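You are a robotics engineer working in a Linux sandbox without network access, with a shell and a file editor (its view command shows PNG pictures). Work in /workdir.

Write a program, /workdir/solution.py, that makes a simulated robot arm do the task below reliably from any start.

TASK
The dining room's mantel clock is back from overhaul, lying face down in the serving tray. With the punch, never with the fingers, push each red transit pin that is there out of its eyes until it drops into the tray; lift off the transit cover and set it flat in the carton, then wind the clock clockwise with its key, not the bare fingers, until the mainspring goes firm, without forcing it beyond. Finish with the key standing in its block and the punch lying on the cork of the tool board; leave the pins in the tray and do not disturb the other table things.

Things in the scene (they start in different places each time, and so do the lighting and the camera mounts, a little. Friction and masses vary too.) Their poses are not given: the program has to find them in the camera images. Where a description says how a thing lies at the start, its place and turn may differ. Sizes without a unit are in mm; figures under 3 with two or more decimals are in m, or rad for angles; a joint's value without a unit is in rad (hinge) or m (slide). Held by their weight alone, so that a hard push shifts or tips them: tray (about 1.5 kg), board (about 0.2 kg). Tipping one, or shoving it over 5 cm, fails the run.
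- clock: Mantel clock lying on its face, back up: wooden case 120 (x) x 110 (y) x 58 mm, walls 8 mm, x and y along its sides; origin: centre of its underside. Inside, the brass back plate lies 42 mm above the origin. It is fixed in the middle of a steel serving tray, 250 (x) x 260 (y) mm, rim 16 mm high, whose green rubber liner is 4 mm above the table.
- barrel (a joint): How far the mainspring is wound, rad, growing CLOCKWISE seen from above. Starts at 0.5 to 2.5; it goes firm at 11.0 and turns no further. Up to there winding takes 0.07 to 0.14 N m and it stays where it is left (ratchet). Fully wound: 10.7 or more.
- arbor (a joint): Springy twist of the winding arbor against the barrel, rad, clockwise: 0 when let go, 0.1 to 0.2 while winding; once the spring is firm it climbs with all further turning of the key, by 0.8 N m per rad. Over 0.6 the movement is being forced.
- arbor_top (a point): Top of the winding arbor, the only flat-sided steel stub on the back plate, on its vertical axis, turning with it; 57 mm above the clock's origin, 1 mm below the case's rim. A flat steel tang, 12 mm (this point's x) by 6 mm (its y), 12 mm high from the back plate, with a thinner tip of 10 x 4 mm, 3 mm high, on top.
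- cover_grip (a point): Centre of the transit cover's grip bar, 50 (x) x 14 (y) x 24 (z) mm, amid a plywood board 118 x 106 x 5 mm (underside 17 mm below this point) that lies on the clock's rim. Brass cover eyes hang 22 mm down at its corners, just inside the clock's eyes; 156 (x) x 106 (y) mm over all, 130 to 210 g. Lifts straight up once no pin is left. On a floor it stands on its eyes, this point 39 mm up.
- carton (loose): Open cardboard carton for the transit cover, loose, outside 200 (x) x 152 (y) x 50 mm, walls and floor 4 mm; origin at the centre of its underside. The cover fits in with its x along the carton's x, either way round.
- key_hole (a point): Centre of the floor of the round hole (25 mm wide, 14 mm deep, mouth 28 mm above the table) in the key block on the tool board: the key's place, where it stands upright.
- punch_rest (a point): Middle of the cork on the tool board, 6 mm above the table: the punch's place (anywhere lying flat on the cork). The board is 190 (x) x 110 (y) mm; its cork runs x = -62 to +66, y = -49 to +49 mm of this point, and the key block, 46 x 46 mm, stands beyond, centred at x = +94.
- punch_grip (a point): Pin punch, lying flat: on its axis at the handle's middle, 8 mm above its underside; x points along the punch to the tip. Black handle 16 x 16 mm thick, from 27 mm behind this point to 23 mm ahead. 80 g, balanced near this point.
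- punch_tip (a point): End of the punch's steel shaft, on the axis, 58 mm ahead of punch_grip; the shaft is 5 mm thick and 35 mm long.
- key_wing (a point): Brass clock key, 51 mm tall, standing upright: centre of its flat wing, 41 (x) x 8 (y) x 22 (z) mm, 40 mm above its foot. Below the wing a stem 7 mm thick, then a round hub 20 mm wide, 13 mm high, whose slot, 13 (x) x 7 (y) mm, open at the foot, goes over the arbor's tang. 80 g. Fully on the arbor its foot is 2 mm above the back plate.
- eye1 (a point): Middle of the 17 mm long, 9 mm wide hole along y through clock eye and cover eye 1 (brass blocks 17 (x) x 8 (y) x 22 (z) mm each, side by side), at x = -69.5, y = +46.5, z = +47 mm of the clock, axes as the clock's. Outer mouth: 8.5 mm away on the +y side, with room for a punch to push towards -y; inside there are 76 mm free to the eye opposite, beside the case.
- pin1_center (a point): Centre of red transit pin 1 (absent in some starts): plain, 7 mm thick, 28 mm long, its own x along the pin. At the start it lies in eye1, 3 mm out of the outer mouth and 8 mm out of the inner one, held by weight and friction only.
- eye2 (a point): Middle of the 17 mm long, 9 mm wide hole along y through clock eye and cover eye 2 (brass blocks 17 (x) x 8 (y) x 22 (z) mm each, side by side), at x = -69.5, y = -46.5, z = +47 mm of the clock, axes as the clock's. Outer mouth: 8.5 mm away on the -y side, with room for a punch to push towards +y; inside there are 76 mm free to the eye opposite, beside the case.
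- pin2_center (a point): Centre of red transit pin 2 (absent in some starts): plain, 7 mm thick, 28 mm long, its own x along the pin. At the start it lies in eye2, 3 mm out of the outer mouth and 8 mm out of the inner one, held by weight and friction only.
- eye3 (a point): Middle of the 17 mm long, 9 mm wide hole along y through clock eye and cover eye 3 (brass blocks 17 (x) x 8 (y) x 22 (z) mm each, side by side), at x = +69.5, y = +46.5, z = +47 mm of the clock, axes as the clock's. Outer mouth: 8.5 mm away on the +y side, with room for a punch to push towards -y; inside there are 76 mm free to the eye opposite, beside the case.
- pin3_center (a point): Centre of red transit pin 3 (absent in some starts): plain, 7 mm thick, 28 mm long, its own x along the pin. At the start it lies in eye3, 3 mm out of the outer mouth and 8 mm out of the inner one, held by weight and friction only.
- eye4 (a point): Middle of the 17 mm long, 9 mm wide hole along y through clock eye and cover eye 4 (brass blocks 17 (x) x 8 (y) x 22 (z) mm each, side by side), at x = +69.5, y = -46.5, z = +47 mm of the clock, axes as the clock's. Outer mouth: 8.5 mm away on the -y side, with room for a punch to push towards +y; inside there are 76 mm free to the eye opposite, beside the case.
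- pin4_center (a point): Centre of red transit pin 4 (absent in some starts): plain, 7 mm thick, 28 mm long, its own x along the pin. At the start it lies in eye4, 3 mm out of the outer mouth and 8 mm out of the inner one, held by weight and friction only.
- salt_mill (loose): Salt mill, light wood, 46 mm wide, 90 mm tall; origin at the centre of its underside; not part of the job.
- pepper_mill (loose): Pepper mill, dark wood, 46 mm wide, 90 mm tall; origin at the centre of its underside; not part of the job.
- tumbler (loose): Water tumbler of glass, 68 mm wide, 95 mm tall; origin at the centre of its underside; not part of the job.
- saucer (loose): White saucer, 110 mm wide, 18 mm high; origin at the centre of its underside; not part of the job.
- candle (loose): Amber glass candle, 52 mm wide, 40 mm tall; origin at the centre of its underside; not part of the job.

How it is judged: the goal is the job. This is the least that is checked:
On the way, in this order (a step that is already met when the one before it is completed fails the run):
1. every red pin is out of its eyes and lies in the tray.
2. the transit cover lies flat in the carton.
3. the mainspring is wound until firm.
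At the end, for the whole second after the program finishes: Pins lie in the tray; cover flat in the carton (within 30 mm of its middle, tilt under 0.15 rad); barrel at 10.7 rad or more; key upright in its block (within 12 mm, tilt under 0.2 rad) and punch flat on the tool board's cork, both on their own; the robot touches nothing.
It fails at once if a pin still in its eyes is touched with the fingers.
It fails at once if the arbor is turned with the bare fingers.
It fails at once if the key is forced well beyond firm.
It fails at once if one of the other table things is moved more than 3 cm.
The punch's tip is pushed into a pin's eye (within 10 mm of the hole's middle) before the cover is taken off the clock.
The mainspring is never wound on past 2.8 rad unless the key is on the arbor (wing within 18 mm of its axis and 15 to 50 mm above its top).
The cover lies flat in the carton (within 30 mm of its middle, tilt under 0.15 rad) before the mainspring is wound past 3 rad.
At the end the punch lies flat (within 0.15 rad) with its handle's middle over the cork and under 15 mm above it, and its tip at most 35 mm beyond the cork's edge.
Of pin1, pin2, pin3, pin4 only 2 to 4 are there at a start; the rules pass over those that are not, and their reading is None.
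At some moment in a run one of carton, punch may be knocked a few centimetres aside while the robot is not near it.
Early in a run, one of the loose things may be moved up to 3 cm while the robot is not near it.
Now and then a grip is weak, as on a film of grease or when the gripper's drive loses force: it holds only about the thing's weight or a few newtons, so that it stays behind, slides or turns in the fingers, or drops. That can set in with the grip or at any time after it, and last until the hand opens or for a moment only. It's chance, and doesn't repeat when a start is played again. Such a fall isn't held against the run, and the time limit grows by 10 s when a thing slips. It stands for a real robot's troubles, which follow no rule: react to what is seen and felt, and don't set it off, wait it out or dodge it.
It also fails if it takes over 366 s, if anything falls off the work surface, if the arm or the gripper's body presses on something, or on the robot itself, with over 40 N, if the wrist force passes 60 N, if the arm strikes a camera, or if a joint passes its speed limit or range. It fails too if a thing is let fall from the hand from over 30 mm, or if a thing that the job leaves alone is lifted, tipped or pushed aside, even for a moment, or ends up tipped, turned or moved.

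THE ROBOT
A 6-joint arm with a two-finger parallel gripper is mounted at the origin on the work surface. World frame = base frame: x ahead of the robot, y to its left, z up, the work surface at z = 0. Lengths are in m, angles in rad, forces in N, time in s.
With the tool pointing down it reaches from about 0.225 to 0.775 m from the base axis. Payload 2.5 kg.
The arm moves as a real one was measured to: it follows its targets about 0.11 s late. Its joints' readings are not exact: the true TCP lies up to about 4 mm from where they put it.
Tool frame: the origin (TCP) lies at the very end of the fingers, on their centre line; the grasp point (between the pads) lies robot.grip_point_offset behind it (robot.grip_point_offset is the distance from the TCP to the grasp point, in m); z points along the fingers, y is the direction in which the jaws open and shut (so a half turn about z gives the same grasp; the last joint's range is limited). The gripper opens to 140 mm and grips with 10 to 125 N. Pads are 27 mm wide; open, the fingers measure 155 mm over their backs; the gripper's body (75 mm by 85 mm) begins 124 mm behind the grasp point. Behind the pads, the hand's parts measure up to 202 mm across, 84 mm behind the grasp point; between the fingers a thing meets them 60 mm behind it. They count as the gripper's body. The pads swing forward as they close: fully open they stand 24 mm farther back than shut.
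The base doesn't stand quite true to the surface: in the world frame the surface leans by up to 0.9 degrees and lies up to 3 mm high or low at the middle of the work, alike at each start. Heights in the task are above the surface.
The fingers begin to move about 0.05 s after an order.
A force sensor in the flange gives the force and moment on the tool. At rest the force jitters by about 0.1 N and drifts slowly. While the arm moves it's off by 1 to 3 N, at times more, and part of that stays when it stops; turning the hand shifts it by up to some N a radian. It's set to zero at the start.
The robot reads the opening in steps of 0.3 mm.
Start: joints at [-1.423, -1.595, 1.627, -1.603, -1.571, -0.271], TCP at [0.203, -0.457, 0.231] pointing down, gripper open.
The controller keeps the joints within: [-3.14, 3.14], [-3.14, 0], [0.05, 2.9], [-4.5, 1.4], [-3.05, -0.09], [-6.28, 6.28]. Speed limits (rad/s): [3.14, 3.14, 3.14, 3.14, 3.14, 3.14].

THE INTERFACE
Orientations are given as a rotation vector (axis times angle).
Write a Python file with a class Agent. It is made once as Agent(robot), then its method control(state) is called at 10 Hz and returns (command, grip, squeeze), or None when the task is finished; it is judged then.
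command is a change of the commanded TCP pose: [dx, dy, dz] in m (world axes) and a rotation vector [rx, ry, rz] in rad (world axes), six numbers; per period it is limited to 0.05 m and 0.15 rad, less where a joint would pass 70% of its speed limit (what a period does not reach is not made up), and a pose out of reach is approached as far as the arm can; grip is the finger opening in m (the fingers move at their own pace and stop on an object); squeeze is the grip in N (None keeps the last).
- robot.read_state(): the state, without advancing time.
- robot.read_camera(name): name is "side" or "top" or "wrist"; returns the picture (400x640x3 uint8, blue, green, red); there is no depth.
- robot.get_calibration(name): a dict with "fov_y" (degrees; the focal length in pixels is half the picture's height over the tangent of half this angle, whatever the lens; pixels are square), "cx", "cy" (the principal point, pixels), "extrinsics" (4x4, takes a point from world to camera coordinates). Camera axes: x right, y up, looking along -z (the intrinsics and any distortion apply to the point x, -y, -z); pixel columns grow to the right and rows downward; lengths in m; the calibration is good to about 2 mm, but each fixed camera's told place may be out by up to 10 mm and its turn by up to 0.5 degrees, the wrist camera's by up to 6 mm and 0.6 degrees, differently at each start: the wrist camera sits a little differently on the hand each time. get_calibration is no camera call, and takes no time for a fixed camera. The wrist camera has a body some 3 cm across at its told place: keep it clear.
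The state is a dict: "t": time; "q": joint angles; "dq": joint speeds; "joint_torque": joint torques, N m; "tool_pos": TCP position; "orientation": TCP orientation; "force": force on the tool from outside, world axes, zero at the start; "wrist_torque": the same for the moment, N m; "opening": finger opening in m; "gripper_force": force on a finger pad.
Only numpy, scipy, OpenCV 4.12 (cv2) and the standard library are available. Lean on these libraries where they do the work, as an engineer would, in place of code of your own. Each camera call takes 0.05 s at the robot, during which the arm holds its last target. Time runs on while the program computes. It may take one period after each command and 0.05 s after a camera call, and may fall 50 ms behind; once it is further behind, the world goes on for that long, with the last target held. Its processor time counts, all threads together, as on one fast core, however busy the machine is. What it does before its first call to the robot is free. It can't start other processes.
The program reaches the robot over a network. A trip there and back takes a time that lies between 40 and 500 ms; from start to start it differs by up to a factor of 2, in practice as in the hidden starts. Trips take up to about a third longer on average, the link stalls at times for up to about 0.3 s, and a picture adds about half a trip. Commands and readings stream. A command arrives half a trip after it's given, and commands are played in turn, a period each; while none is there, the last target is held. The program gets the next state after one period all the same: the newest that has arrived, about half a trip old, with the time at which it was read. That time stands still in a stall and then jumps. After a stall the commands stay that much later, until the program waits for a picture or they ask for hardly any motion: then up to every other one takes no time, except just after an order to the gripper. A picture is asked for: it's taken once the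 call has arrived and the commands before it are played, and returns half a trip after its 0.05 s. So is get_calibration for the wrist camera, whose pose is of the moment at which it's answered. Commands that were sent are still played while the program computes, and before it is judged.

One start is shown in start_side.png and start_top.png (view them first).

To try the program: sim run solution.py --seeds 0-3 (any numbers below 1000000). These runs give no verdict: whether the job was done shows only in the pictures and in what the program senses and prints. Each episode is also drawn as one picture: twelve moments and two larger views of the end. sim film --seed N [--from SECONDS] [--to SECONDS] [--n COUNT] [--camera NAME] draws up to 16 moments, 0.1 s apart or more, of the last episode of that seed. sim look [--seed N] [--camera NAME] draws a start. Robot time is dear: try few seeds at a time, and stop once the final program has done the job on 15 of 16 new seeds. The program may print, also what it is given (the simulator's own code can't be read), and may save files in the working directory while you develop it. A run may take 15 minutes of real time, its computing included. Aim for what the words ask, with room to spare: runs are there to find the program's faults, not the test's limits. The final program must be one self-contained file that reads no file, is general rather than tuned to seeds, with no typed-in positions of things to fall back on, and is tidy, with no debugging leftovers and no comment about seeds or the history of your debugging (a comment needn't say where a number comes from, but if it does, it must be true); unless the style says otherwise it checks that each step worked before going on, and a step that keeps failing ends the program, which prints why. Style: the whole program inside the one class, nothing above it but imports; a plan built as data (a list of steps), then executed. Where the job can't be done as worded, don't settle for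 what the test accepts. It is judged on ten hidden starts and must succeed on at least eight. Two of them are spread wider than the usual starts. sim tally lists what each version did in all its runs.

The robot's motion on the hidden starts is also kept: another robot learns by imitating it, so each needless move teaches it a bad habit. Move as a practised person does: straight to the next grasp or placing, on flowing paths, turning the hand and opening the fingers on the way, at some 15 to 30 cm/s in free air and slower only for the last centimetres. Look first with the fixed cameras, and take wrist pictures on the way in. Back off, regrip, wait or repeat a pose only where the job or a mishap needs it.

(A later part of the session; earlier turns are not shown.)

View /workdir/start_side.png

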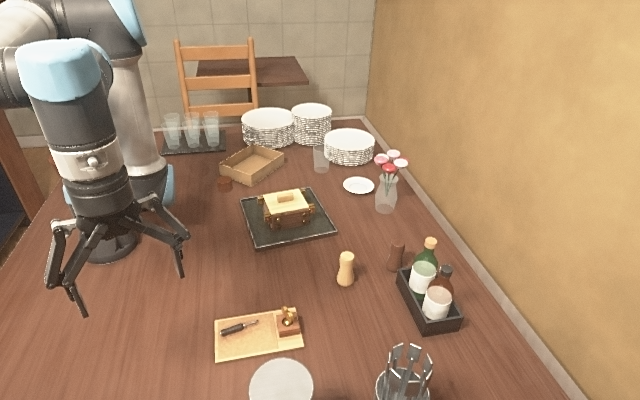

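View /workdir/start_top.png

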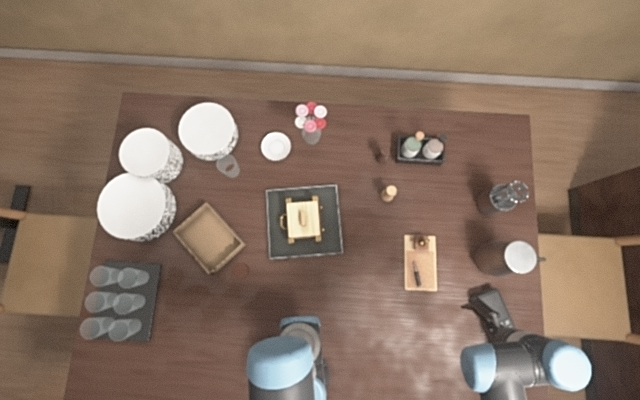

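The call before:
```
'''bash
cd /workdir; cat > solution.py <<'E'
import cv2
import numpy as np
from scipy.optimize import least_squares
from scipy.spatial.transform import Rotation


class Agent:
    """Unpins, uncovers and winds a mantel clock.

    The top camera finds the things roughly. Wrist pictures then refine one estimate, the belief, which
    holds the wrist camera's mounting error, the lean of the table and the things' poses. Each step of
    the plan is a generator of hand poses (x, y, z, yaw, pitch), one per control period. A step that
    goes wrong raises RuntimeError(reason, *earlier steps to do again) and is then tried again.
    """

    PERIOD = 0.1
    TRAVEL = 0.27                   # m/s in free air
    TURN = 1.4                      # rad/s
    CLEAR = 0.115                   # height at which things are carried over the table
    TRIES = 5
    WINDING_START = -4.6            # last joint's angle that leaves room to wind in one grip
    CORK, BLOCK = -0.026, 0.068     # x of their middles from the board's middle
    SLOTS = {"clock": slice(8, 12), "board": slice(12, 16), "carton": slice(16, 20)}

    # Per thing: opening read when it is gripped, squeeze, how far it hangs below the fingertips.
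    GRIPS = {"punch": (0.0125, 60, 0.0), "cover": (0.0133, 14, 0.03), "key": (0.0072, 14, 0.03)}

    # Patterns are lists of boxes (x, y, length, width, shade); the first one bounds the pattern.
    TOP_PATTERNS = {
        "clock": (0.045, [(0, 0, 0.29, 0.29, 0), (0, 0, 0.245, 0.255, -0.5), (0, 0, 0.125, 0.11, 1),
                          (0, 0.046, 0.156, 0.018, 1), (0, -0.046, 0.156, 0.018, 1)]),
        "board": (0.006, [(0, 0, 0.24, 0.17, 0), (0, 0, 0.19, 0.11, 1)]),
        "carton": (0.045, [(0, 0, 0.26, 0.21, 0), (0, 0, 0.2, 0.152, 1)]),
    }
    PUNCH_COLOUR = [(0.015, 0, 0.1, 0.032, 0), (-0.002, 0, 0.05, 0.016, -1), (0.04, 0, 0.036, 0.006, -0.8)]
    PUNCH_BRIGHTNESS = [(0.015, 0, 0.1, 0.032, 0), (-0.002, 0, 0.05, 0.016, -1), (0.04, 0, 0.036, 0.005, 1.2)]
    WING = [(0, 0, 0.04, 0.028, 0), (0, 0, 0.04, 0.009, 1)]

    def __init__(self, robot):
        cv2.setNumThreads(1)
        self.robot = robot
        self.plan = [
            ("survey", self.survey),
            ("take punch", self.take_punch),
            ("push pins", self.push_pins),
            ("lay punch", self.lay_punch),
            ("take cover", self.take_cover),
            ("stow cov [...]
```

```text
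[ 0.8   0.59  0.08 -0.35] [ 0.86  0.52 -0.19  0.07] [ 0.86  0.49  0.41 -0.07] [22.3  3.8] [144.  60.] 0.18
[0.78 0.53 0.15 0.31] [ 0.88  0.41 -0.28  0.28] [0.83 0.38 0.43 0.8 ] [18.5  7. ] [136.  80.] 0.18
[ 0.77  0.54  0.09 -0.28] [ 0.8   0.49 -0.43 -0.24] [0.87 0.51 0.38 0.14] [16.6  3.2] [128.  14.] 0.18
[0.8  0.64 0.04 0.07] [ 0.79  0.39 -0.4   0.1 ] [0.87 0.37 0.3  0.7 ] [22.   3.8] [320.  66.] 0.19
[ 0.79  0.63  0.03 -0.31] [ 0.86  0.41 -0.28 -0.17] [0.91 0.5  0.31 0.07] [15.6 10.1] [ 0. 42.] 0.16
[ 0.8   0.53  0.08 -0.14] [ 0.86  0.55 -0.2  -0.31] [ 0.87  0.36  0.36 -1.22] [33.1  4.7] [  0. 154.] 0.19
[ 0.83  0.55  0.07 -0.07] [ 0.86  0.41 -0.31 -0.03] [ 0.86  0.37  0.39 -0.77] [36.6 15. ] [ 56. 138.] 0.17
[ 0.79  0.59 -0.01 -0.21] [ 0.83  0.48 -0.39  0.  ] [ 0.89  0.39  0.26 -0.24] [31.9  2.7] [248. 104.] 0.16
[0.84 0.56 0.08 0.21] [ 0.87  0.39 -0.42 -0.03] [ 0.86  0.6   0.39 -1.08] [35.2  5.9] [24. 18.] 0.15
[ 0.73  0.56 -0.03 -0.24] [ 0.88  0.41 -0.38  0.1 ] [0.85 0.5  0.4  0.31] [17.1  3.4] [176. 130.] 0.16
[ 0.81  0.6  -0.    0.17] [ 0.88  0.51 -0.32 -0.24] [0.89 0.48 0.31 1.05] [18.9  4. ] [152.  78.] 0.18
[ 0.8   0.59 -0.07 -0.31] [ 0.83  0.39 -0.38 -0.21] [0.91 0.36 0.29 1.33] [20.8 19.8] [ 16. 140.] 0.17
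[ 0.82  0.51  0.11 -0.24] [ 0.9   0.4  -0.41 -0.17] [0.88 0.41 0.4  0.52] [47.7  2.7] [128.  90.] 0.19
[ 0.81  0.61  0.02 -0.17] [ 0.85  0.4  -0.43 -0.21] [ 0.9   0.47  0.33 -0.73] [20.   6.8] [ 16. 132.] 0.17
[ 0.77  0.58 -0.02  0.24] [ 0.85  0.4  -0.31 -0.28] [0.92 0.47 0.26 1.12] [25.1  2.1] [ 48. 120.] 0.19
[ 0.81  0.55  0.16 -0.31] [ 0.87  0.39 -0.34  0.17] [0.87 0.39 0.42 0.07] [38.5  7.4] [  0. 126.] 0.2
   board 1.0 [ 518.7   -191.832   -0.895   87.279]
   punch 0.8739184737205505 [ 0.484 -0.217  0.005] 2.5394540616517496
take punch 0.15
   board 1.0 [ 518.342 -192.465   -0.89    91.971]
   punch 0.8657827377319336 [ 0.483 -0.217  0.005] 2.5394540616517496
take punch 0.15
   arbor [-11.528  11.552  57.001] 18.27839187849487 0.10163130201116743
   tang [118.    121.107]
find arbor 0.05
   board 1.0 [ 518.141 -192.382   -0.633   91.282]
   key 0.7279211282730103 0.7710620073974724 1.9119266148961316 54.0
take key 0.12
   board 1.0 [ 518.611 -191.789   -0.716   89.166]
   key 0.8082334399223328 2.9150635094610964 -0.04903810567665868 119.99999999999999
   punch 0.8704436421394348 [ 0.507 -0.198  0.005] 2.7663468644110125
withdraw 0.21
   board 1.0 [ 423.027 -292.573   -1.767  281.88 ]
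   punch 0.7687177062034607 [ 0.409 -0.293  0.004] 2.626720524251466
take punch 0.12
   board 1.0 [ 476.462 -431.654   -3.605 -238.486]
   punch 0.8902483582496643 [ 0.449 -0.432  0.002] 1.980948701013564
take punch 0.12
   arbor [-11.543  11.093  57.001] 18.21104036156067 0.061019092495493865
   tang [72.    67.766]
find arbor 0.04
   board 1.0 [ 476.294 -431.991   -3.434 -238.322]
   key 0.6981093883514404 -3.0271870014184654 -0.2934942221630281 14.999999999999998
take key 0.12
   board 0.9913793103448276 [ 476.55  -431.871   -3.442 -240.878]
   key 0.6993570327758789 2.8603070140884217 2.078134688887267 81.0
   punch 0.8846893906593323 [ 0.468 -0.43   0.003] 2.8187067419708423
withdraw 0.17
   board 1.0 [ 389.477 -386.104   -2.799  127.985]
   punch 0.8204761743545532 [ 0.379 -0.39   0.003] 5.724679946541401
take punch 0.13
   arbor [-12.122  12.077  56.998] 18.240655440911418 0.09104084155257652
   tang [66.    68.929]
find arbor 0.05
   board 1.0 [ 389.704 -386.729   -3.365  123.246]
   key 0.7465202808380127 0.1470157664651985 0.6916548014802256 33.0
take key 0.11
   board 0.5 [ 389.948 -386.655   -3.432  124.708]
   board 1.0 [ 391.988 -385.609   -2.595  142.582]
   key 0.7437642812728882 3.58948780968956 1.5380433232162363 63.0
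   punch 0.7333642244338989 [ 0.359 -0.312 -0.002] 3.2114058236695664
withdraw 0.23
```

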